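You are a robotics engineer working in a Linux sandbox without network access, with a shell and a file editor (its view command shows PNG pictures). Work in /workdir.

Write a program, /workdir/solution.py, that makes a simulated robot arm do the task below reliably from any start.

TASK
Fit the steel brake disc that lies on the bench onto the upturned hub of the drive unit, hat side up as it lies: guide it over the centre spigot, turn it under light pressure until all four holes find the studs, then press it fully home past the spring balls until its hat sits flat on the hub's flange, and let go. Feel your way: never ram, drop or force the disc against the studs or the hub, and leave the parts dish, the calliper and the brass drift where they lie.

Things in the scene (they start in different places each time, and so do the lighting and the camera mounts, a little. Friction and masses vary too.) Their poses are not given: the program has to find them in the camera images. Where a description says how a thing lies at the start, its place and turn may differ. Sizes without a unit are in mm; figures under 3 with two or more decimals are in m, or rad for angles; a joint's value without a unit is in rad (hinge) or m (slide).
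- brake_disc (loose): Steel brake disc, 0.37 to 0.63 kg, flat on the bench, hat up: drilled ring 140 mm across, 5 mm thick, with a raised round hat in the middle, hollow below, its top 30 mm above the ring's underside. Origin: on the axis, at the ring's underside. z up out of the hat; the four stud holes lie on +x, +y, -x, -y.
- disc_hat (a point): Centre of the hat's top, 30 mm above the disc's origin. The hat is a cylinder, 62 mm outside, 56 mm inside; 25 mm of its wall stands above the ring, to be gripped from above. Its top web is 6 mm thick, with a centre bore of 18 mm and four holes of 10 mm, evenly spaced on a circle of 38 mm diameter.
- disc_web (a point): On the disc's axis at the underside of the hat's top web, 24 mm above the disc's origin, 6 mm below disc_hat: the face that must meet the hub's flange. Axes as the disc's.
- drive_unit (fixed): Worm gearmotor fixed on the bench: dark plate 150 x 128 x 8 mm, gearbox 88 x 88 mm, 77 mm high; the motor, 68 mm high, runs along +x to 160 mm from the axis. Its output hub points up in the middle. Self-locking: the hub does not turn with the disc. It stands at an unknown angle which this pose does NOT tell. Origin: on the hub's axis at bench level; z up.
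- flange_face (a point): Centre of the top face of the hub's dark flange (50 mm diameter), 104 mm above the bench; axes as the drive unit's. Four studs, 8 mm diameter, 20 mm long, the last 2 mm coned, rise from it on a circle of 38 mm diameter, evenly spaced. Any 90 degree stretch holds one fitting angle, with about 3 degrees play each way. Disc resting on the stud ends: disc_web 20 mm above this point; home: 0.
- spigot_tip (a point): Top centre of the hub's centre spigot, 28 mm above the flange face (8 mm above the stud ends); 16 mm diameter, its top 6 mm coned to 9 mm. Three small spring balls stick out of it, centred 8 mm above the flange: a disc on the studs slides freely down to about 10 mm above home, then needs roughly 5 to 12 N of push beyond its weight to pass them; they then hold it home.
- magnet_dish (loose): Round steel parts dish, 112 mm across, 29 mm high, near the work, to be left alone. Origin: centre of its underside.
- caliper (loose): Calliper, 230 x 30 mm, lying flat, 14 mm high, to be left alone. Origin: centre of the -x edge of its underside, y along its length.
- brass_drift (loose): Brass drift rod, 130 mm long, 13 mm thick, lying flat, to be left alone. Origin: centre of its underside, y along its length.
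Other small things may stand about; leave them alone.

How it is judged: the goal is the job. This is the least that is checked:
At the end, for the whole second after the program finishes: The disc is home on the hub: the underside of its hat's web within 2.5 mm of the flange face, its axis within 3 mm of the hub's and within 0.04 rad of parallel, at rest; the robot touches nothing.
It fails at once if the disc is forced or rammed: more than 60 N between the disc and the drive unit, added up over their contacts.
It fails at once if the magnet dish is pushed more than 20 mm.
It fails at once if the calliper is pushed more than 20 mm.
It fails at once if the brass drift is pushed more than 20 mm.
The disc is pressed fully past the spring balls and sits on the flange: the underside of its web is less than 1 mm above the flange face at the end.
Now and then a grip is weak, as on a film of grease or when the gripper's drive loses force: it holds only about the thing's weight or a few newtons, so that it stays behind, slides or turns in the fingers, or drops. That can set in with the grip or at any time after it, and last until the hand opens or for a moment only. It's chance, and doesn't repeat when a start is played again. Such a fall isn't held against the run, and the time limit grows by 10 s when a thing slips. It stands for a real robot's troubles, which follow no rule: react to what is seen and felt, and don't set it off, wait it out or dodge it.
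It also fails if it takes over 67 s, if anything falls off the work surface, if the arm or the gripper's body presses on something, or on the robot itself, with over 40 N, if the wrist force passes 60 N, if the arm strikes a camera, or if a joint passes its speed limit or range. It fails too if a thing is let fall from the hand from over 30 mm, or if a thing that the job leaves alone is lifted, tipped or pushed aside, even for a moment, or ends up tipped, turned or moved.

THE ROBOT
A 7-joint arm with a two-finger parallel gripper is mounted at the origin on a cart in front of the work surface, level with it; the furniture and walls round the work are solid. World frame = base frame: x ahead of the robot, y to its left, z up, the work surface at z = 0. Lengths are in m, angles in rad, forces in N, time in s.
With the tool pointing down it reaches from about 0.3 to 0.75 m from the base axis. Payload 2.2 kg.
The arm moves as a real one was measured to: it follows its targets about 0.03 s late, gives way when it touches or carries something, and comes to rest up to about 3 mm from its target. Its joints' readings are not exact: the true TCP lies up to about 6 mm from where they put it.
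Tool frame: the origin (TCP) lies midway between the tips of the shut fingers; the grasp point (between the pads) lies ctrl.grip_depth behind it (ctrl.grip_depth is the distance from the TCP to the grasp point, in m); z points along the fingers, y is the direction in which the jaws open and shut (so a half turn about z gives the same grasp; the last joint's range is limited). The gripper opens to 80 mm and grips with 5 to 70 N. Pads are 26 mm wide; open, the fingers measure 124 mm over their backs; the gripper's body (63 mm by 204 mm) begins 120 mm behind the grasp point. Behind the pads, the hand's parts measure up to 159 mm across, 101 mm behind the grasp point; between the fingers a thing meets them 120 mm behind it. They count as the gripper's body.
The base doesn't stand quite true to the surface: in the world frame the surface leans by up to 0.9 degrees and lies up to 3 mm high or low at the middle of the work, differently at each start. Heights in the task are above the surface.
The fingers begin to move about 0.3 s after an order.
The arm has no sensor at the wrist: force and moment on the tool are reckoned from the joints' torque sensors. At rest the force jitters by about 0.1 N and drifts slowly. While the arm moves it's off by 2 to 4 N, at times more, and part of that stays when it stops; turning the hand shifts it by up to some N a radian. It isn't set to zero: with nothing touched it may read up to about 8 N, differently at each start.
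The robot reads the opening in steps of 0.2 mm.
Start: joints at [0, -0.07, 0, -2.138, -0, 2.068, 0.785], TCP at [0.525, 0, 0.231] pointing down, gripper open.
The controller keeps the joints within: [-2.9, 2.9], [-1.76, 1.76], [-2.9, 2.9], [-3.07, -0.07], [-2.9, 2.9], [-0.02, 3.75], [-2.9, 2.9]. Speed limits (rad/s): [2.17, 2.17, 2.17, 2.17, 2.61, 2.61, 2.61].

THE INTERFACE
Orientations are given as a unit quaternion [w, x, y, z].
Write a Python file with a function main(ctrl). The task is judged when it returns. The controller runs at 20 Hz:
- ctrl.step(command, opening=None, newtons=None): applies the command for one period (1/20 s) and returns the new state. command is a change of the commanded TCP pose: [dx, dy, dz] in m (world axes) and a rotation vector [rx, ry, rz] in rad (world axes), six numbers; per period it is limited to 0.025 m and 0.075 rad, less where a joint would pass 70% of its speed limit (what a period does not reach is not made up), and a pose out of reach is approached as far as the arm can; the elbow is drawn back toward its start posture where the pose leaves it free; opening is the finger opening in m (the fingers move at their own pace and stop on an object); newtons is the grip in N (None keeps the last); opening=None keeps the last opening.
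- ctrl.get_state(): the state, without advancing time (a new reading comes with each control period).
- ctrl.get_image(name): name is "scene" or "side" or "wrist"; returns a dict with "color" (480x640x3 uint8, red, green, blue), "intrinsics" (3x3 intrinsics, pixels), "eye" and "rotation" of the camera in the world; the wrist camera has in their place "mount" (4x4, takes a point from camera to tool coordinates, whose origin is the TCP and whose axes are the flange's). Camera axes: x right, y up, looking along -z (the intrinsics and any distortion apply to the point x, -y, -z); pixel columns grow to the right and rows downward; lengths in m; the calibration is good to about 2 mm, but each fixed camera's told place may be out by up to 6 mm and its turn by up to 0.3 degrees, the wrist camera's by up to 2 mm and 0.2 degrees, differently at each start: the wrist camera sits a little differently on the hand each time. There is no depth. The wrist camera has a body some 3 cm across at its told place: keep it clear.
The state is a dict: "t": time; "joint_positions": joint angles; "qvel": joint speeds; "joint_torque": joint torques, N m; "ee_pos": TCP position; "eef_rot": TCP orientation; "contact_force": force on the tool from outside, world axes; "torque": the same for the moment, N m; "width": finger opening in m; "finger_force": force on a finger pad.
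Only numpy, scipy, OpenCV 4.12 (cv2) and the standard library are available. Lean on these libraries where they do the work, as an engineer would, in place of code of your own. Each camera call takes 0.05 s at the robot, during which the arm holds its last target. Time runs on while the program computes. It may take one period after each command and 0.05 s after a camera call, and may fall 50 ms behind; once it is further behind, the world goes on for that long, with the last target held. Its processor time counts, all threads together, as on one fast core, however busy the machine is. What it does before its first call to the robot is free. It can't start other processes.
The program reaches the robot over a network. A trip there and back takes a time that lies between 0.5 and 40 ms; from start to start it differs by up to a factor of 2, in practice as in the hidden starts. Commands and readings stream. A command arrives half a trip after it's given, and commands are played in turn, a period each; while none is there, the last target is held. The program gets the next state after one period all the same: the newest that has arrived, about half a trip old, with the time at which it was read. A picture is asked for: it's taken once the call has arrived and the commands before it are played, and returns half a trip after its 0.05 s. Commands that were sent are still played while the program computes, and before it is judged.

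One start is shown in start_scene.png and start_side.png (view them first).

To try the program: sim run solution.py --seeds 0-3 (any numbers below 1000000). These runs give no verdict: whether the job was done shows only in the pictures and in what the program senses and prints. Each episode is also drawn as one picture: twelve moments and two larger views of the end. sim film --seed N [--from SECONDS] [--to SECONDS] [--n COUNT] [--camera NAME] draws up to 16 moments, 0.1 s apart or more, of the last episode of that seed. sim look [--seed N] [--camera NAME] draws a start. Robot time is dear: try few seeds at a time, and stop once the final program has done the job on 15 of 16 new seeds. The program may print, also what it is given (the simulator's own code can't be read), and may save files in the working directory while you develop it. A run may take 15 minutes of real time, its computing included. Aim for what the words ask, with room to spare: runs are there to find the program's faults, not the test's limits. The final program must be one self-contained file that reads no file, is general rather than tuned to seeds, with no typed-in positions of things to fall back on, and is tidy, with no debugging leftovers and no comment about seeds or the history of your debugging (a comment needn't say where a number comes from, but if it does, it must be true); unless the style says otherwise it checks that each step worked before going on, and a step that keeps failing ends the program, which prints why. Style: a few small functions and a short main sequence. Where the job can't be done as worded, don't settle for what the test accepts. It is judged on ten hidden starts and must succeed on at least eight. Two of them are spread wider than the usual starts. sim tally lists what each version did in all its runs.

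View /workdir/start_scene.png

View /workdir/start_side.png

```bash
cd /workdir; ls -la; sim --help; sim run --help; sim look --help; sim film --help; nproc; python3 -c "import cv2,scipy,numpy,sys;print(cv2.__version__,scipy.__version__,numpy.__version__,sys.version)"
```

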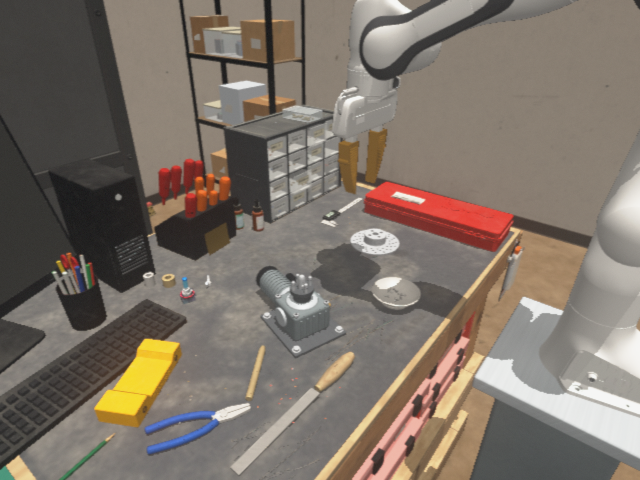

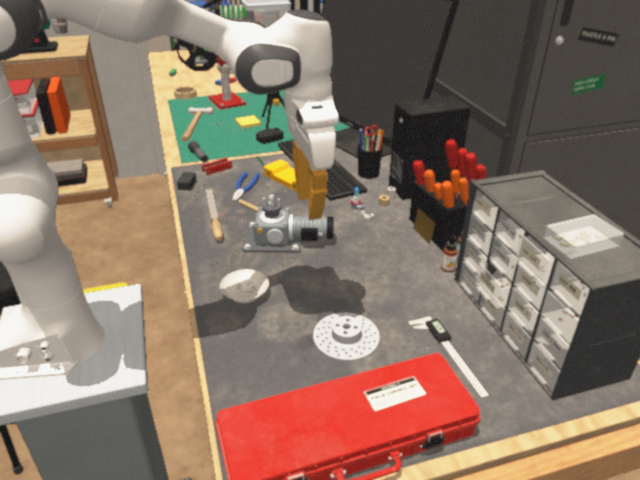

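```text
total 904
drwxr-xr-x  3 agent agent   4096 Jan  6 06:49 .
drwxr-xr-x 23 root  root    4096 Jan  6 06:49 ..
drwxr-xr-x  2 agent agent   4096 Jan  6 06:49 pics
-rw-r--r--  1 agent agent 430519 Jan  1  1970 start_scene.png
-rw-r--r--  1 agent agent 477264 Jan  1  1970 start_side.png
usage: sim [-h] {run,look,film,tally} ...

positional arguments:
  {run,look,film,tally}

options:
  -h, --help            show this help message and exit
usage: sim run [-h] [--seeds SEEDS] [--film] program

positional arguments:
  program

options:
  -h, --help     show this help message and exit
  --seeds SEEDS
  --film
usage: sim look [-h] [--seed SEED] [--camera CAMERA]

options:
  -h, --help       show this help message and exit
  --seed SEED
  --camera CAMERA
usage: sim film [-h] [--seed SEED] [--from START] [--to STOP] [--n N]
                [--camera CAMERA]

options:
  -h, --help       show this help message and exit
  --seed SEED
  --from START
  --to STOP
  --n N
  --camera CAMERA
4
4.12.0 1.16.1 2.3.5 3.13.15 (main, Aug  5 2026, 12:25:43) [GCC 15.3.0]
```

```bash
cd /workdir; ls pics; for s in 1 2 3; do sim look --seed $s; done; sim look --seed 1 --camera wrist; ls pics; sim tally
```

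```text
picture: /workdir/pics/look_1.png
picture: /workdir/pics/look_2.png
picture: /workdir/pics/look_3.png
picture: /workdir/pics/look_4.png
look_1.png
look_2.png
look_3.png
look_4.png
no runs yet
```

View /workdir/pics/look_1.png

View /workdir/pics/look_2.png

View /workdir/pics/look_3.png

View /workdir/pics/look_4.png

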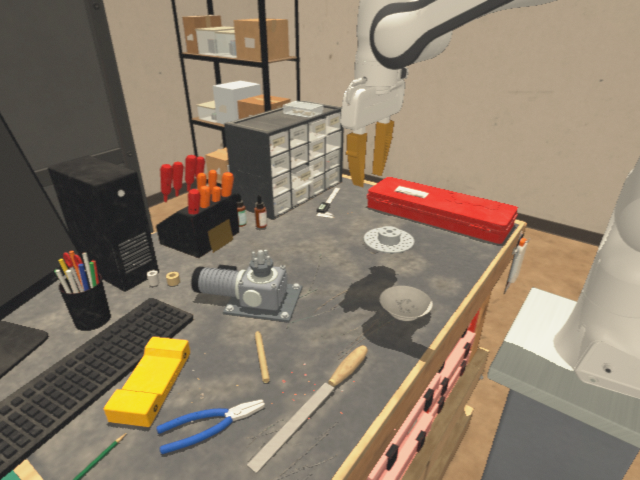

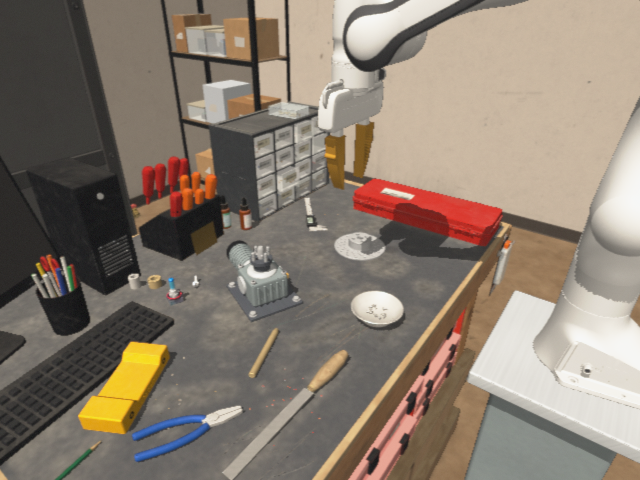

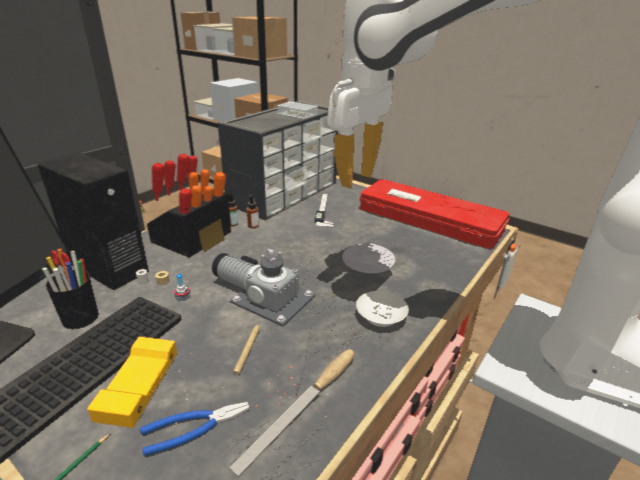

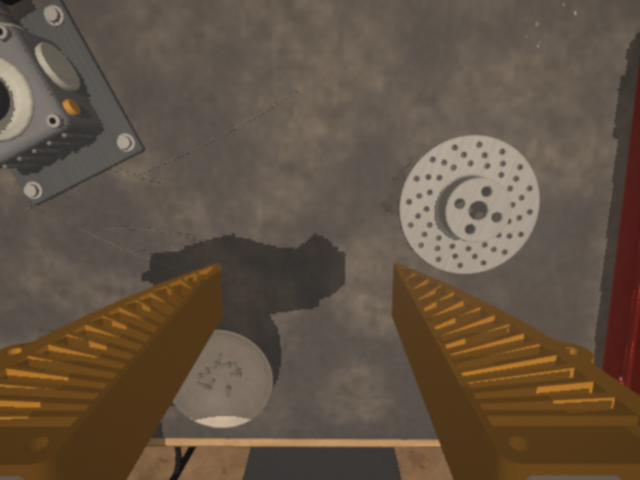

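```bash
cd /workdir; mkdir -p data; cat > probe.py <<'E'
import numpy as np, pickle, cv2, time
from scipy.spatial.transform import Rotation as R
def main(ctrl):
    np.set_printoptions(precision=4,suppress=True)
    s=ctrl.get_state(); print(s, ctrl.grip_depth, [a for a in dir(ctrl) if a[0]!='_'])
    out=[]
    for n in ('scene','side','wrist'):
        im=ctrl.get_image(n); print(n,{k:v for k,v in im.items() if k!='color'}); out.append((n,im,ctrl.get_state()))
    p=np.array(s['ee_pos'])
    for tgt in ([0.5,0,0.36],[0.5,0.18,0.22],[0.5,0.18,0.16]):
        d=np.array(tgt)-p; n=max(12,int(np.linalg.norm(d)/0.008))
        w=np.sin(np.pi*(np.arange(n)+.5)/n)**2; w/=w.sum()
        for k in w: s=ctrl.step(list(d*k)+[0,0,0])
        p=np.array(tgt)
        for i in range(8):
            s=ctrl.step([0]*6); print(round(s['t'],3),np.array(s['ee_pos']),np.array(s['contact_force']),np.array(s['torque']))
        out.append(('wrist',ctrl.get_image('wrist'),ctrl.get_state()))
    pickle.dump(out,open('data/probe.pkl','wb'))
    for i,(n,im,s) in enumerate(out): cv2.imwrite(f'data/p{i}.png',im['color'][...,::-1])
E
sim run probe.py --seeds 3; ls data
```

```text
seed 3: ran (5.68 s, 0.07 s of it while the program computed)
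  peaks (forces smoothed over 0.04 s; joint_speed as a share of its limit): {'wrist_N': 2.93, 'joint_speed': 0.34}
  printed:
    {'t': 0.0, 'joint_positions': array([-0.    , -0.0701, -0.    , -2.14  ,  0.    ,  2.0681,  0.785 ]), 'qvel': array([ 0.0001,  0.0004, -0.0005, -0.0004,  0.    , -0.0002, -0.    ]), 'joint_torque': array([ -0.4582, -28.0179,  -0.5654,  22.537 ,   0.5146,   2.3383,
             0.1694]), 'ee_pos': array([0.5242, 0.    , 0.2302]), 'eef_rot': array([-0.    ,  1.    , -0.    , -0.0009]), 'contact_force': array([1.0821, 0.6232, 1.3267]), 'torque': array([ 0.026 , -0.1265,  0.0291]), 'finger_force': 0.0, 'width': 0.080543} 0.0189 ['Unreachable', 'get_image', 'get_state', 'grip_depth', 'step']
    scene {'intrinsics': array([[432.5144,   0.    , 317.9311],
           [  0.    , 432.5144, 241.4488],
           [  0.    ,   0.    ,   1.    ]]), 'eye': array([0.0399, 0.8053, 0.6105]), 'rotation': array([-0.2753, -0.1562,  0.476 ,  0.8205])}
    side {'intrinsics': array([[550.4655,   0.    , 320.2223],
           [  0.    , 550.4655, 233.949 ],
           [  0.    ,   0.    ,   1.    ]]), 'eye': array([ 0.233 , -0.9616,  0.8375]), 'rotation': array([ 0.8752,  0.4623, -0.0829, -0.116 ])}
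    wrist {'intrinsics': array([[416.0103,   0.    , 325.7963],
           [  0.    , 416.0103, 237.8886],
           [  0.    ,   0.    ,   1.    ]]), 'mount': array([[ 0.0005,  0.9735,  0.2286,  0.0673],
           [ 1.    , -0.0006,  0.0001,  0.0072],
           [ 0.0002,  0.2286, -0.9735, -0.1858],
           [ 0.    ,  0.    ,  0.    ,  1.    ]])}
    1.0 [0.5    0.     0.3608] [ 1.2221 -0.2082 -1.3523] [ 0.0038 -0.0213  0.0069]
    1.05 [0.5  0.   0.36] [ 1.5645 -0.3989 -1.2229] [-0.0262 -0.0634 -0.0039]
    1.1 [0.5001 0.     0.3597] [ 1.2412 -0.3751 -0.8874] [-0.0147 -0.058  -0.0129]
    1.15 [0.5001 0.     0.3597] [ 1.2088 -0.246  -0.7364] [-0.0148 -0.0481  0.0053]
    1.2 [0.5002 0.     0.3598] [ 1.192  -0.4399 -0.7403] [-0.0135 -0.0326 -0.0088]
    1.25 [ 0.5002 -0.      0.3598] [ 1.1109 -0.39   -0.7864] [-0.0254 -0.0369 -0.0135]
    1.3 [0.5002 0.     0.3598] [ 0.9816 -0.4017 -0.838 ] [-0.0145 -0.0395 -0.0055]
    1.35 [0.5002 0.     0.3598] [ 1.0405 -0.328  -0.8277] [-0.0092 -0.0319 -0.0036]
    2.85 [0.5001 0.1801 0.2202] [ 0.4187 -1.0731  0.7043] [-0.0757 -0.0586 -0.0309]
    2.9 [0.5002 0.1799 0.2202] [ 0.5563 -1.2537  0.6831] [-0.0976 -0.0749 -0.0573]
    2.95 [0.5002 0.1798 0.2202] [ 0.3349 -1.0259  0.2413] [-0.0943 -0.0325 -0.0397]
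    3.0 [0.5001 0.1799 0.2202] [ 0.3507 -1.1686  0.3329] [-0.0824 -0.0446 -0.0411]
    3.05 [0.5001 0.1801 0.2202] [ 0.6349 -0.917   0.3946] [-0.0711 -0.0687 -0.031 ]
    3.1 [0.5001 0.1802 0.2203] [ 0.6181 -1.1002  0.2008] [-0.0704 -0.0454 -0.0437]
    3.15 [0.5001 0.1801 0.2203] [ 0.7291 -1.0714  0.2056] [-0.0693 -0.0568 -0.0413]
    3.2 [0.5001 0.1801 0.2203] [ 0.858  -0.9438  0.2953] [-0.0723 -0.0727 -0.0396]
    3.908 [0.5015 0.1803 0.1587] [ 0.727   0.7926 -0.1024] [ 0.0539 -0.0748  0.0367]
    3.958 [0.5014 0.1803 0.1602] [1.0342 1.1663 0.0245] [ 0.0805 -0.0568  0.0598]
    4.008 [0.5009 0.1802 0.1608] [ 1.2186  0.9404 -0.3122] [ 0.0602 -0.0297  0.0519]
    4.058 [0.5006 0.1801 0.1606] [ 1.1944  1.0043 -0.6689] [ 0.06   -0.052   0.0421]
    4.108 [0.5006 0.1799 0.1605] [ 0.9976  0.8983 -0.2947] [ 0.0401 -0.0614  0.0511]
    4.158 [0.5006 0.1798 0.1605] [ 1.0725  0.8249 -0.1653] [ 0.0542 -0.0741  0.0525]
    4.208 [0.5006 0.1798 0.1604] [ 0.9237  0.9526 -0.2177] [ 0.0528 -0.0468  0.0492]
    4.258 [0.5006 0.1798 0.1604] [ 1.0667  1.0436 -0.221 ] [ 0.0498 -0.0454  0.0427]
seed 3 drawn, picture: /workdir/pics/film_1_3.png
1 run
p0.png
p1.png
p2.png
p3.png
p4.png
p5.png
probe.pkl
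```

View /workdir/data/p3.png

View /workdir/data/p5.png

View /workdir/data/p2.png

View /workdir/pics/film_1_3.png

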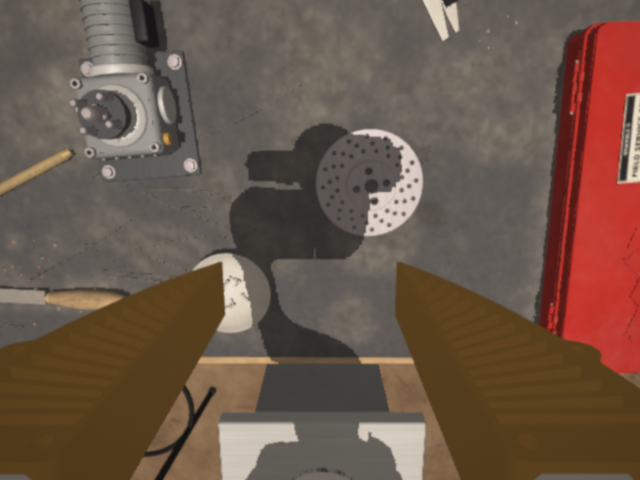

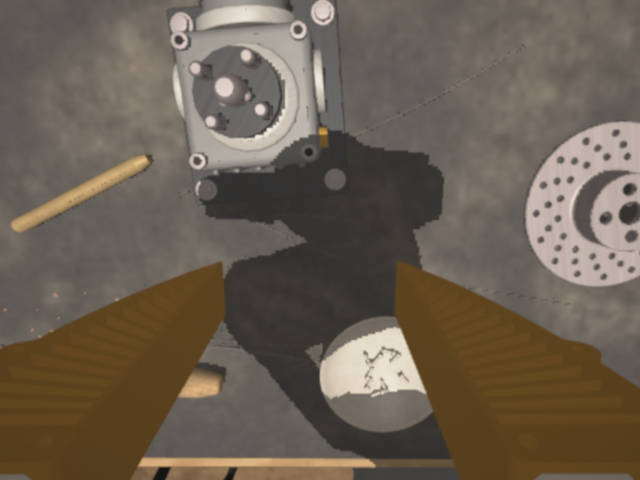

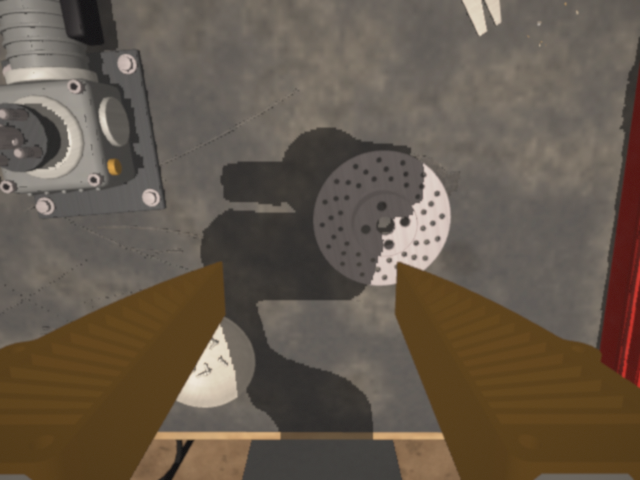

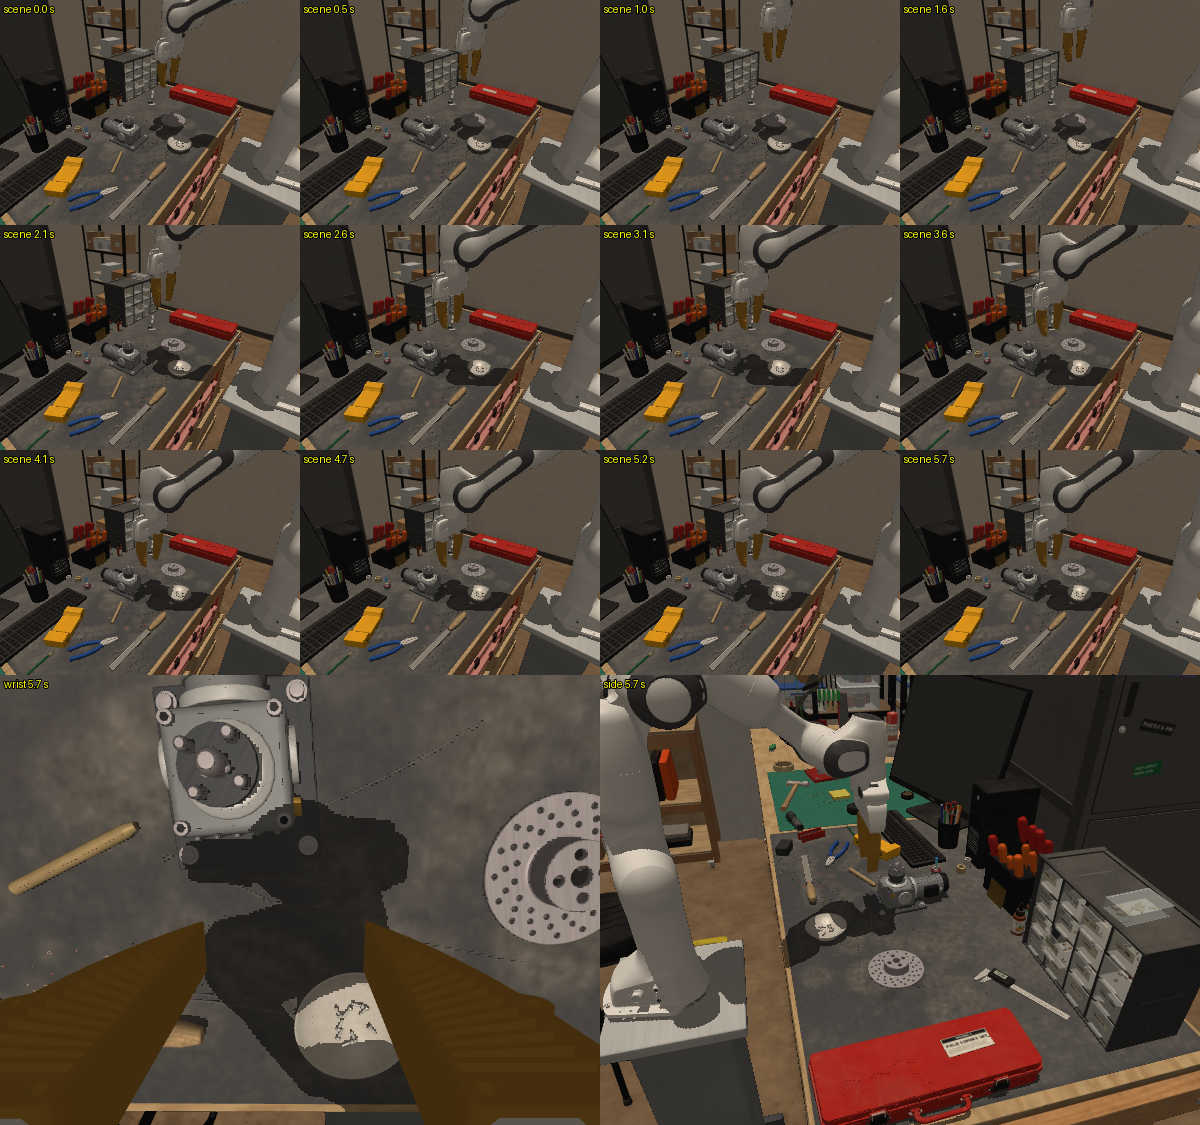

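```bash
cd /workdir; cat > z.py <<'E'
import cv2,numpy as np
a=cv2.imread('data/p5.png')[0:200,140:360]; b=cv2.imread('data/p3.png')[20:200,40:238]; c=cv2.imread('data/p2.png')[130:310,285:483]; d=cv2.imread('data/p4.png')[20:220,140:360]
r=lambda x:cv2.resize(x,(660,600),interpolation=cv2.INTER_CUBIC)
cv2.imwrite('data/z.png',np.vstack([np.hstack([r(a),r(b)]),np.hstack([r(c),r(d)])]))
E
python3 z.py; for s in 4 5 6 7 8 9 10 11 12 13 14 15; do sim look --seed $s --camera wrist; done; python3 -c "
import cv2,numpy as np
I=[cv2.resize(cv2.imread(f'pics/look_{i}.png'),(426,320),interpolation=cv2.INTER_AREA) for i in range(5,17)]
cv2.imwrite('data/m.png',np.vstack([np.hstack(I[i:i+3]) for i in range(0,12,3)]))"
```

View /workdir/data/z.png

View /workdir/data/m.png

```text
picture: /workdir/pics/look_5.png
picture: /workdir/pics/look_6.png
picture: /workdir/pics/look_7.png
picture: /workdir/pics/look_8.png
picture: /workdir/pics/look_9.png
picture: /workdir/pics/look_10.png
picture: /workdir/pics/look_11.png
picture: /workdir/pics/look_12.png
picture: /workdir/pics/look_13.png
picture: /workdir/pics/look_14.png
picture: /workdir/pics/look_15.png
picture: /workdir/pics/look_16.png
```

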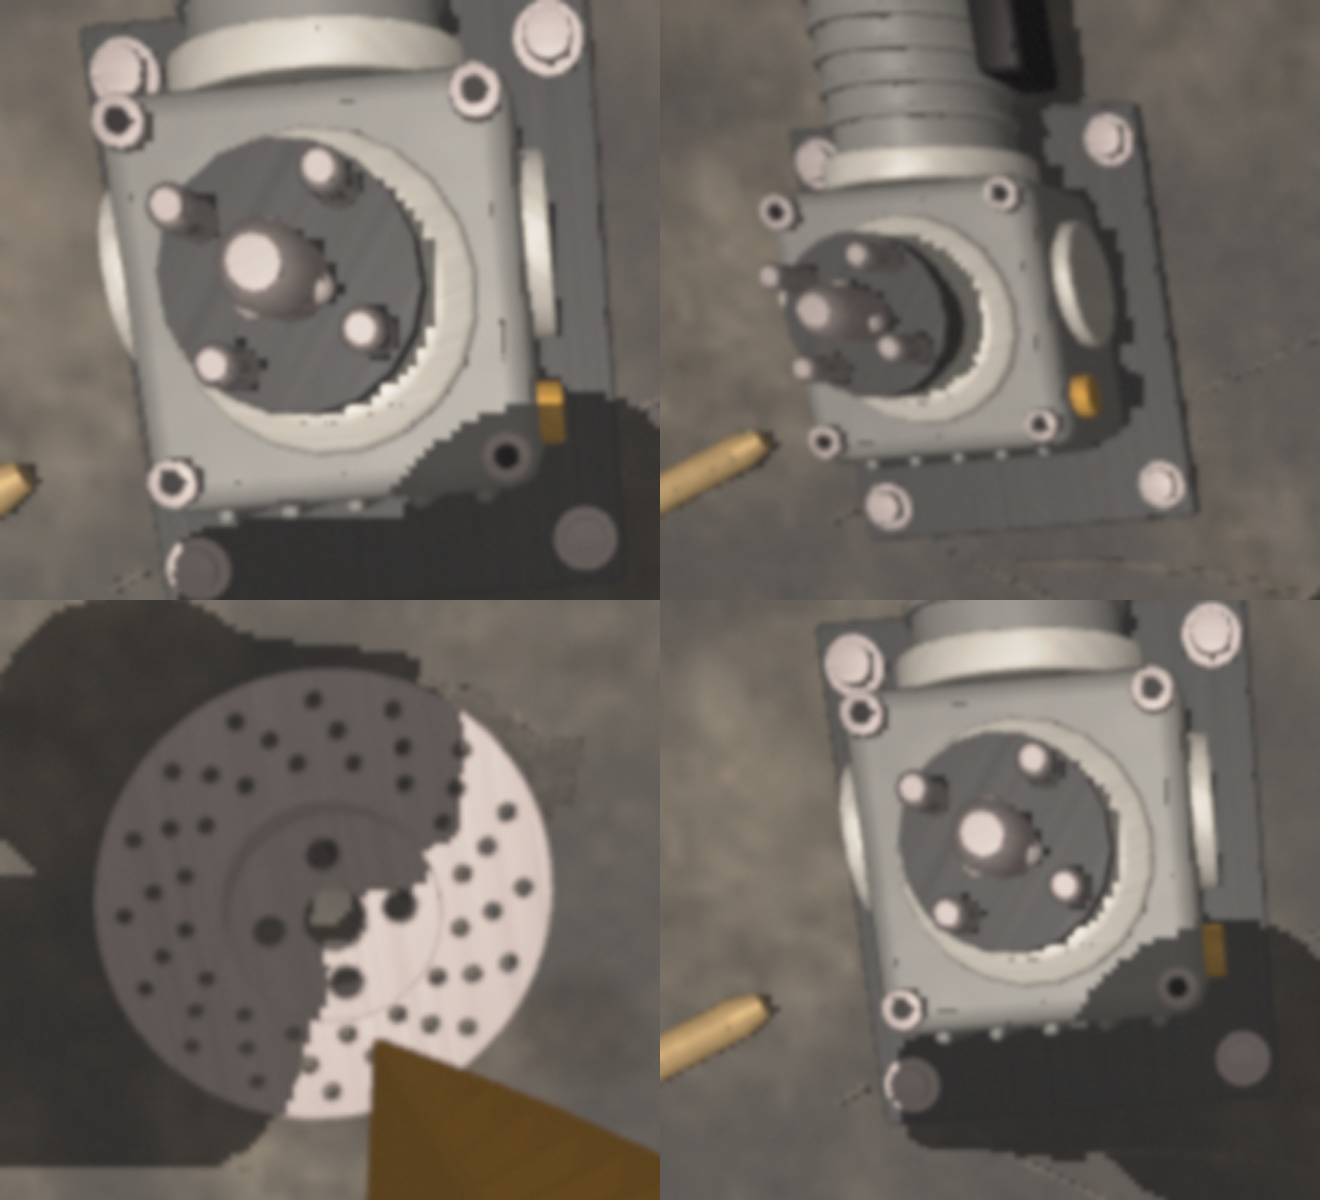

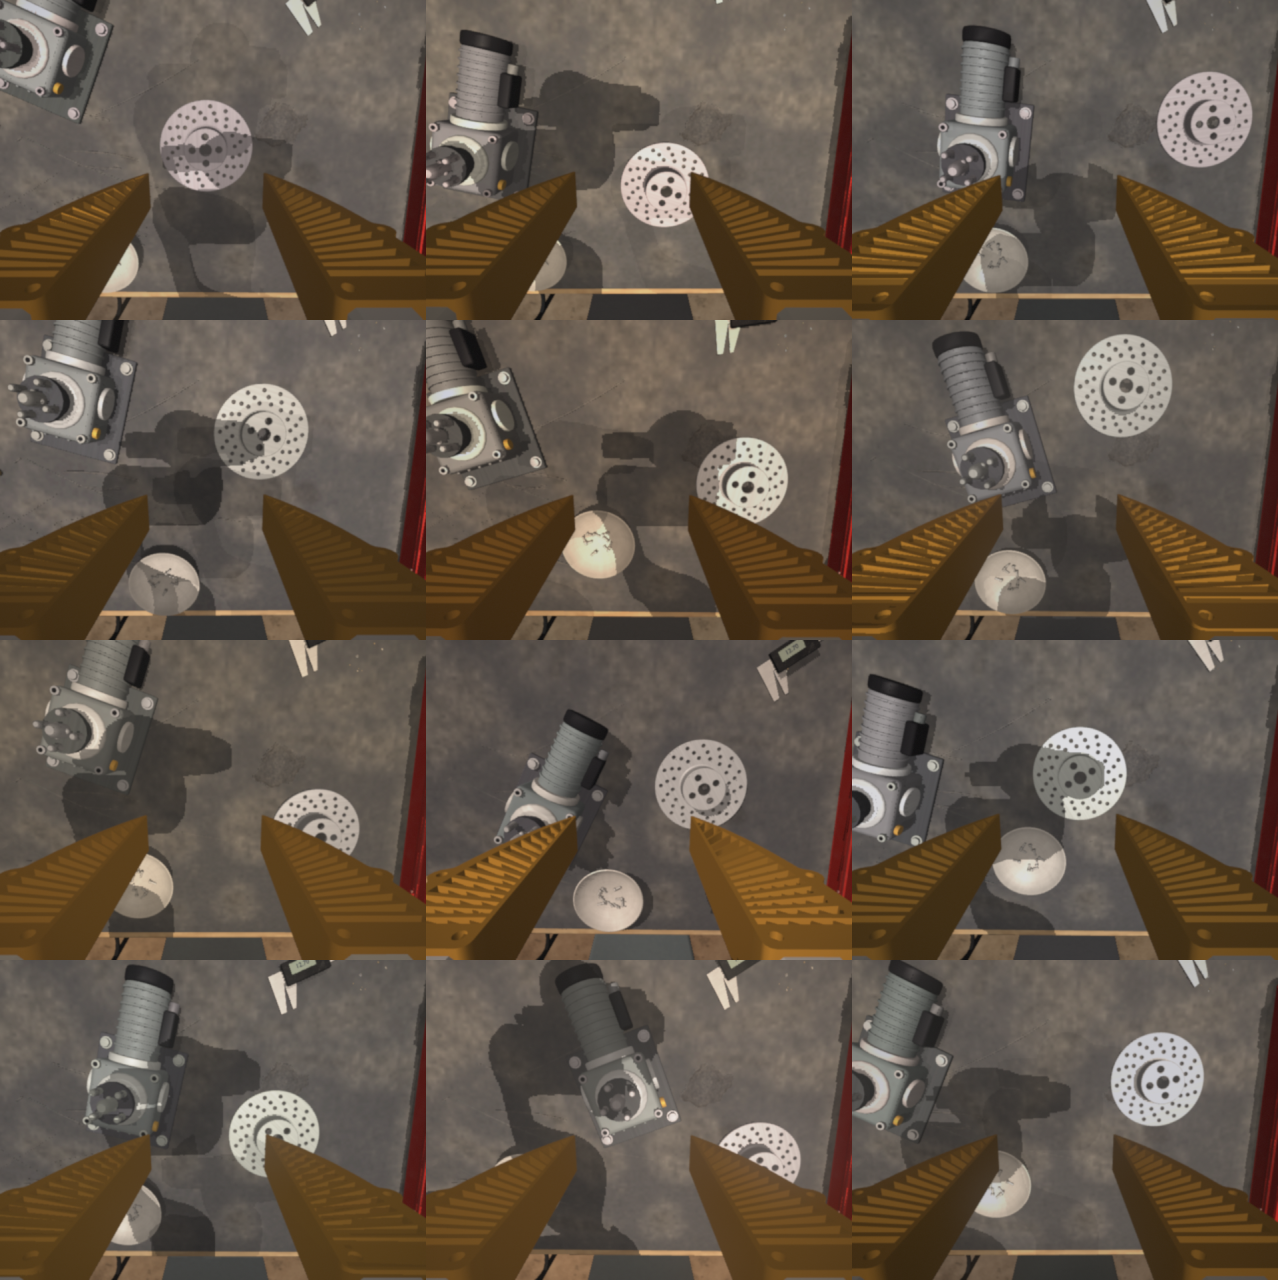

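```bash
cd /workdir; cat > rect.py <<'E'
import pickle,numpy as np,cv2
from scipy.spatial.transform import Rotation as R
D=pickle.load(open('data/probe.pkl','rb'))
def cam(im,s):
    q=s['eef_rot']; T=np.eye(4); T[:3,:3]=R.from_quat(q,scalar_first=True).as_matrix(); T[:3,3]=s['ee_pos']
    C=T@im['mount']; return im['intrinsics']@np.diag([1,-1,-1])@np.linalg.inv(C)[:3]
def back(P,uv,z):
    H=np.c_[P[:,0],P[:,1],P[:,2]*z+P[:,3]]; v=np.linalg.solve(H,[*uv,1]); return v[:2]/v[2]
def tri(obs):
    A=[]
    for P,(u,v) in obs: A+= [u*P[2]-P[0],v*P[2]-P[1]]
    X=np.linalg.svd(np.array(A))[2][-1]; return X[:3]/X[3]*1000
P3,P4,P5=[cam(*D[i][1:]) for i in (3,4,5)]
f5=lambda x,y:(140+(x+.5)/3-.5,(y+.5)/3-.5); f3=lambda x,y:(40+(x-660+.5)*.3-.5,20+(y+.5)*.3-.5)
for n,a,b in [('spig',(252,263),(814,311)),('stud',(318,166),(856,254)),('stud',(360,328),(889,347)),('stud',(211,364),(802,369)),('stud',(166,205),(768,275)),('scr',(475,89),(1000,193)),('scr',(172,483),(824,441)),('scr',(117,120),(776,211)),('scr',(507,456),(1040,424)),('bolt',(547,35),(1108,137)),('bolt',(585,538),(1162,484)),('boss R',(476,290),(1016,320))]:
    print(n,tri([(P5,f5(*a)),(P3,f3(*b))]).round(1))
def fix(im):
    C=np.eye(4);C[:3,:3]=R.from_quat(im['rotation'],scalar_first=True).as_matrix();C[:3,3]=im['eye'];return im['intrinsics']@np.diag([1,-1,-1])@np.linalg.inv(C)[:3]
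Ps=fix(D[1][1]); im=D[1][1]['color']
H=np.c_[Ps[:,0],Ps[:,1],Ps[:,3]]@np.array([[0,-.001,1.1],[-.001,0,.6],[0,0,1]])
o=cv2.warpPerspective(im,H,(1200,900),flags=cv2.WARP_INVERSE_MAP|1)[...,::-1].copy()
for x in range(3,11): cv2.line(o,(0,1100-x*100),(1200,1100-x*100),(0,255,0)); cv2.putText(o,str(x/10),(0,1100-x*100),0,.6,(0,255,255))
for y in range(-5,6): cv2.line(o,(600-y*100,0),(600-y*100,900),(0,255,0)); cv2.putText(o,str(y/10),(600-y*100,20),0,.6,(0,255,255))
cv2.imwrite('data/z.png',o)
E
python3 rect.py
```

View /workdir/data/z.png

```text
spig [592.8 223.  129.7]
stud [609.1 212.8 122.4]
stud [583.2 207.  120.9]
stud [577.  232.9 122.1]
stud [602.9 238.3 123.8]
scr [632.3 189.4  74.3]
scr [554.5 256.   73.9]
scr [626.6 261.4  75.1]
scr [560.2 183.9  72.9]
bolt [660.1 175.7   9.1]
bolt [536.6 165.9   7.2]
boss R [594.  190.2  69.4]
```

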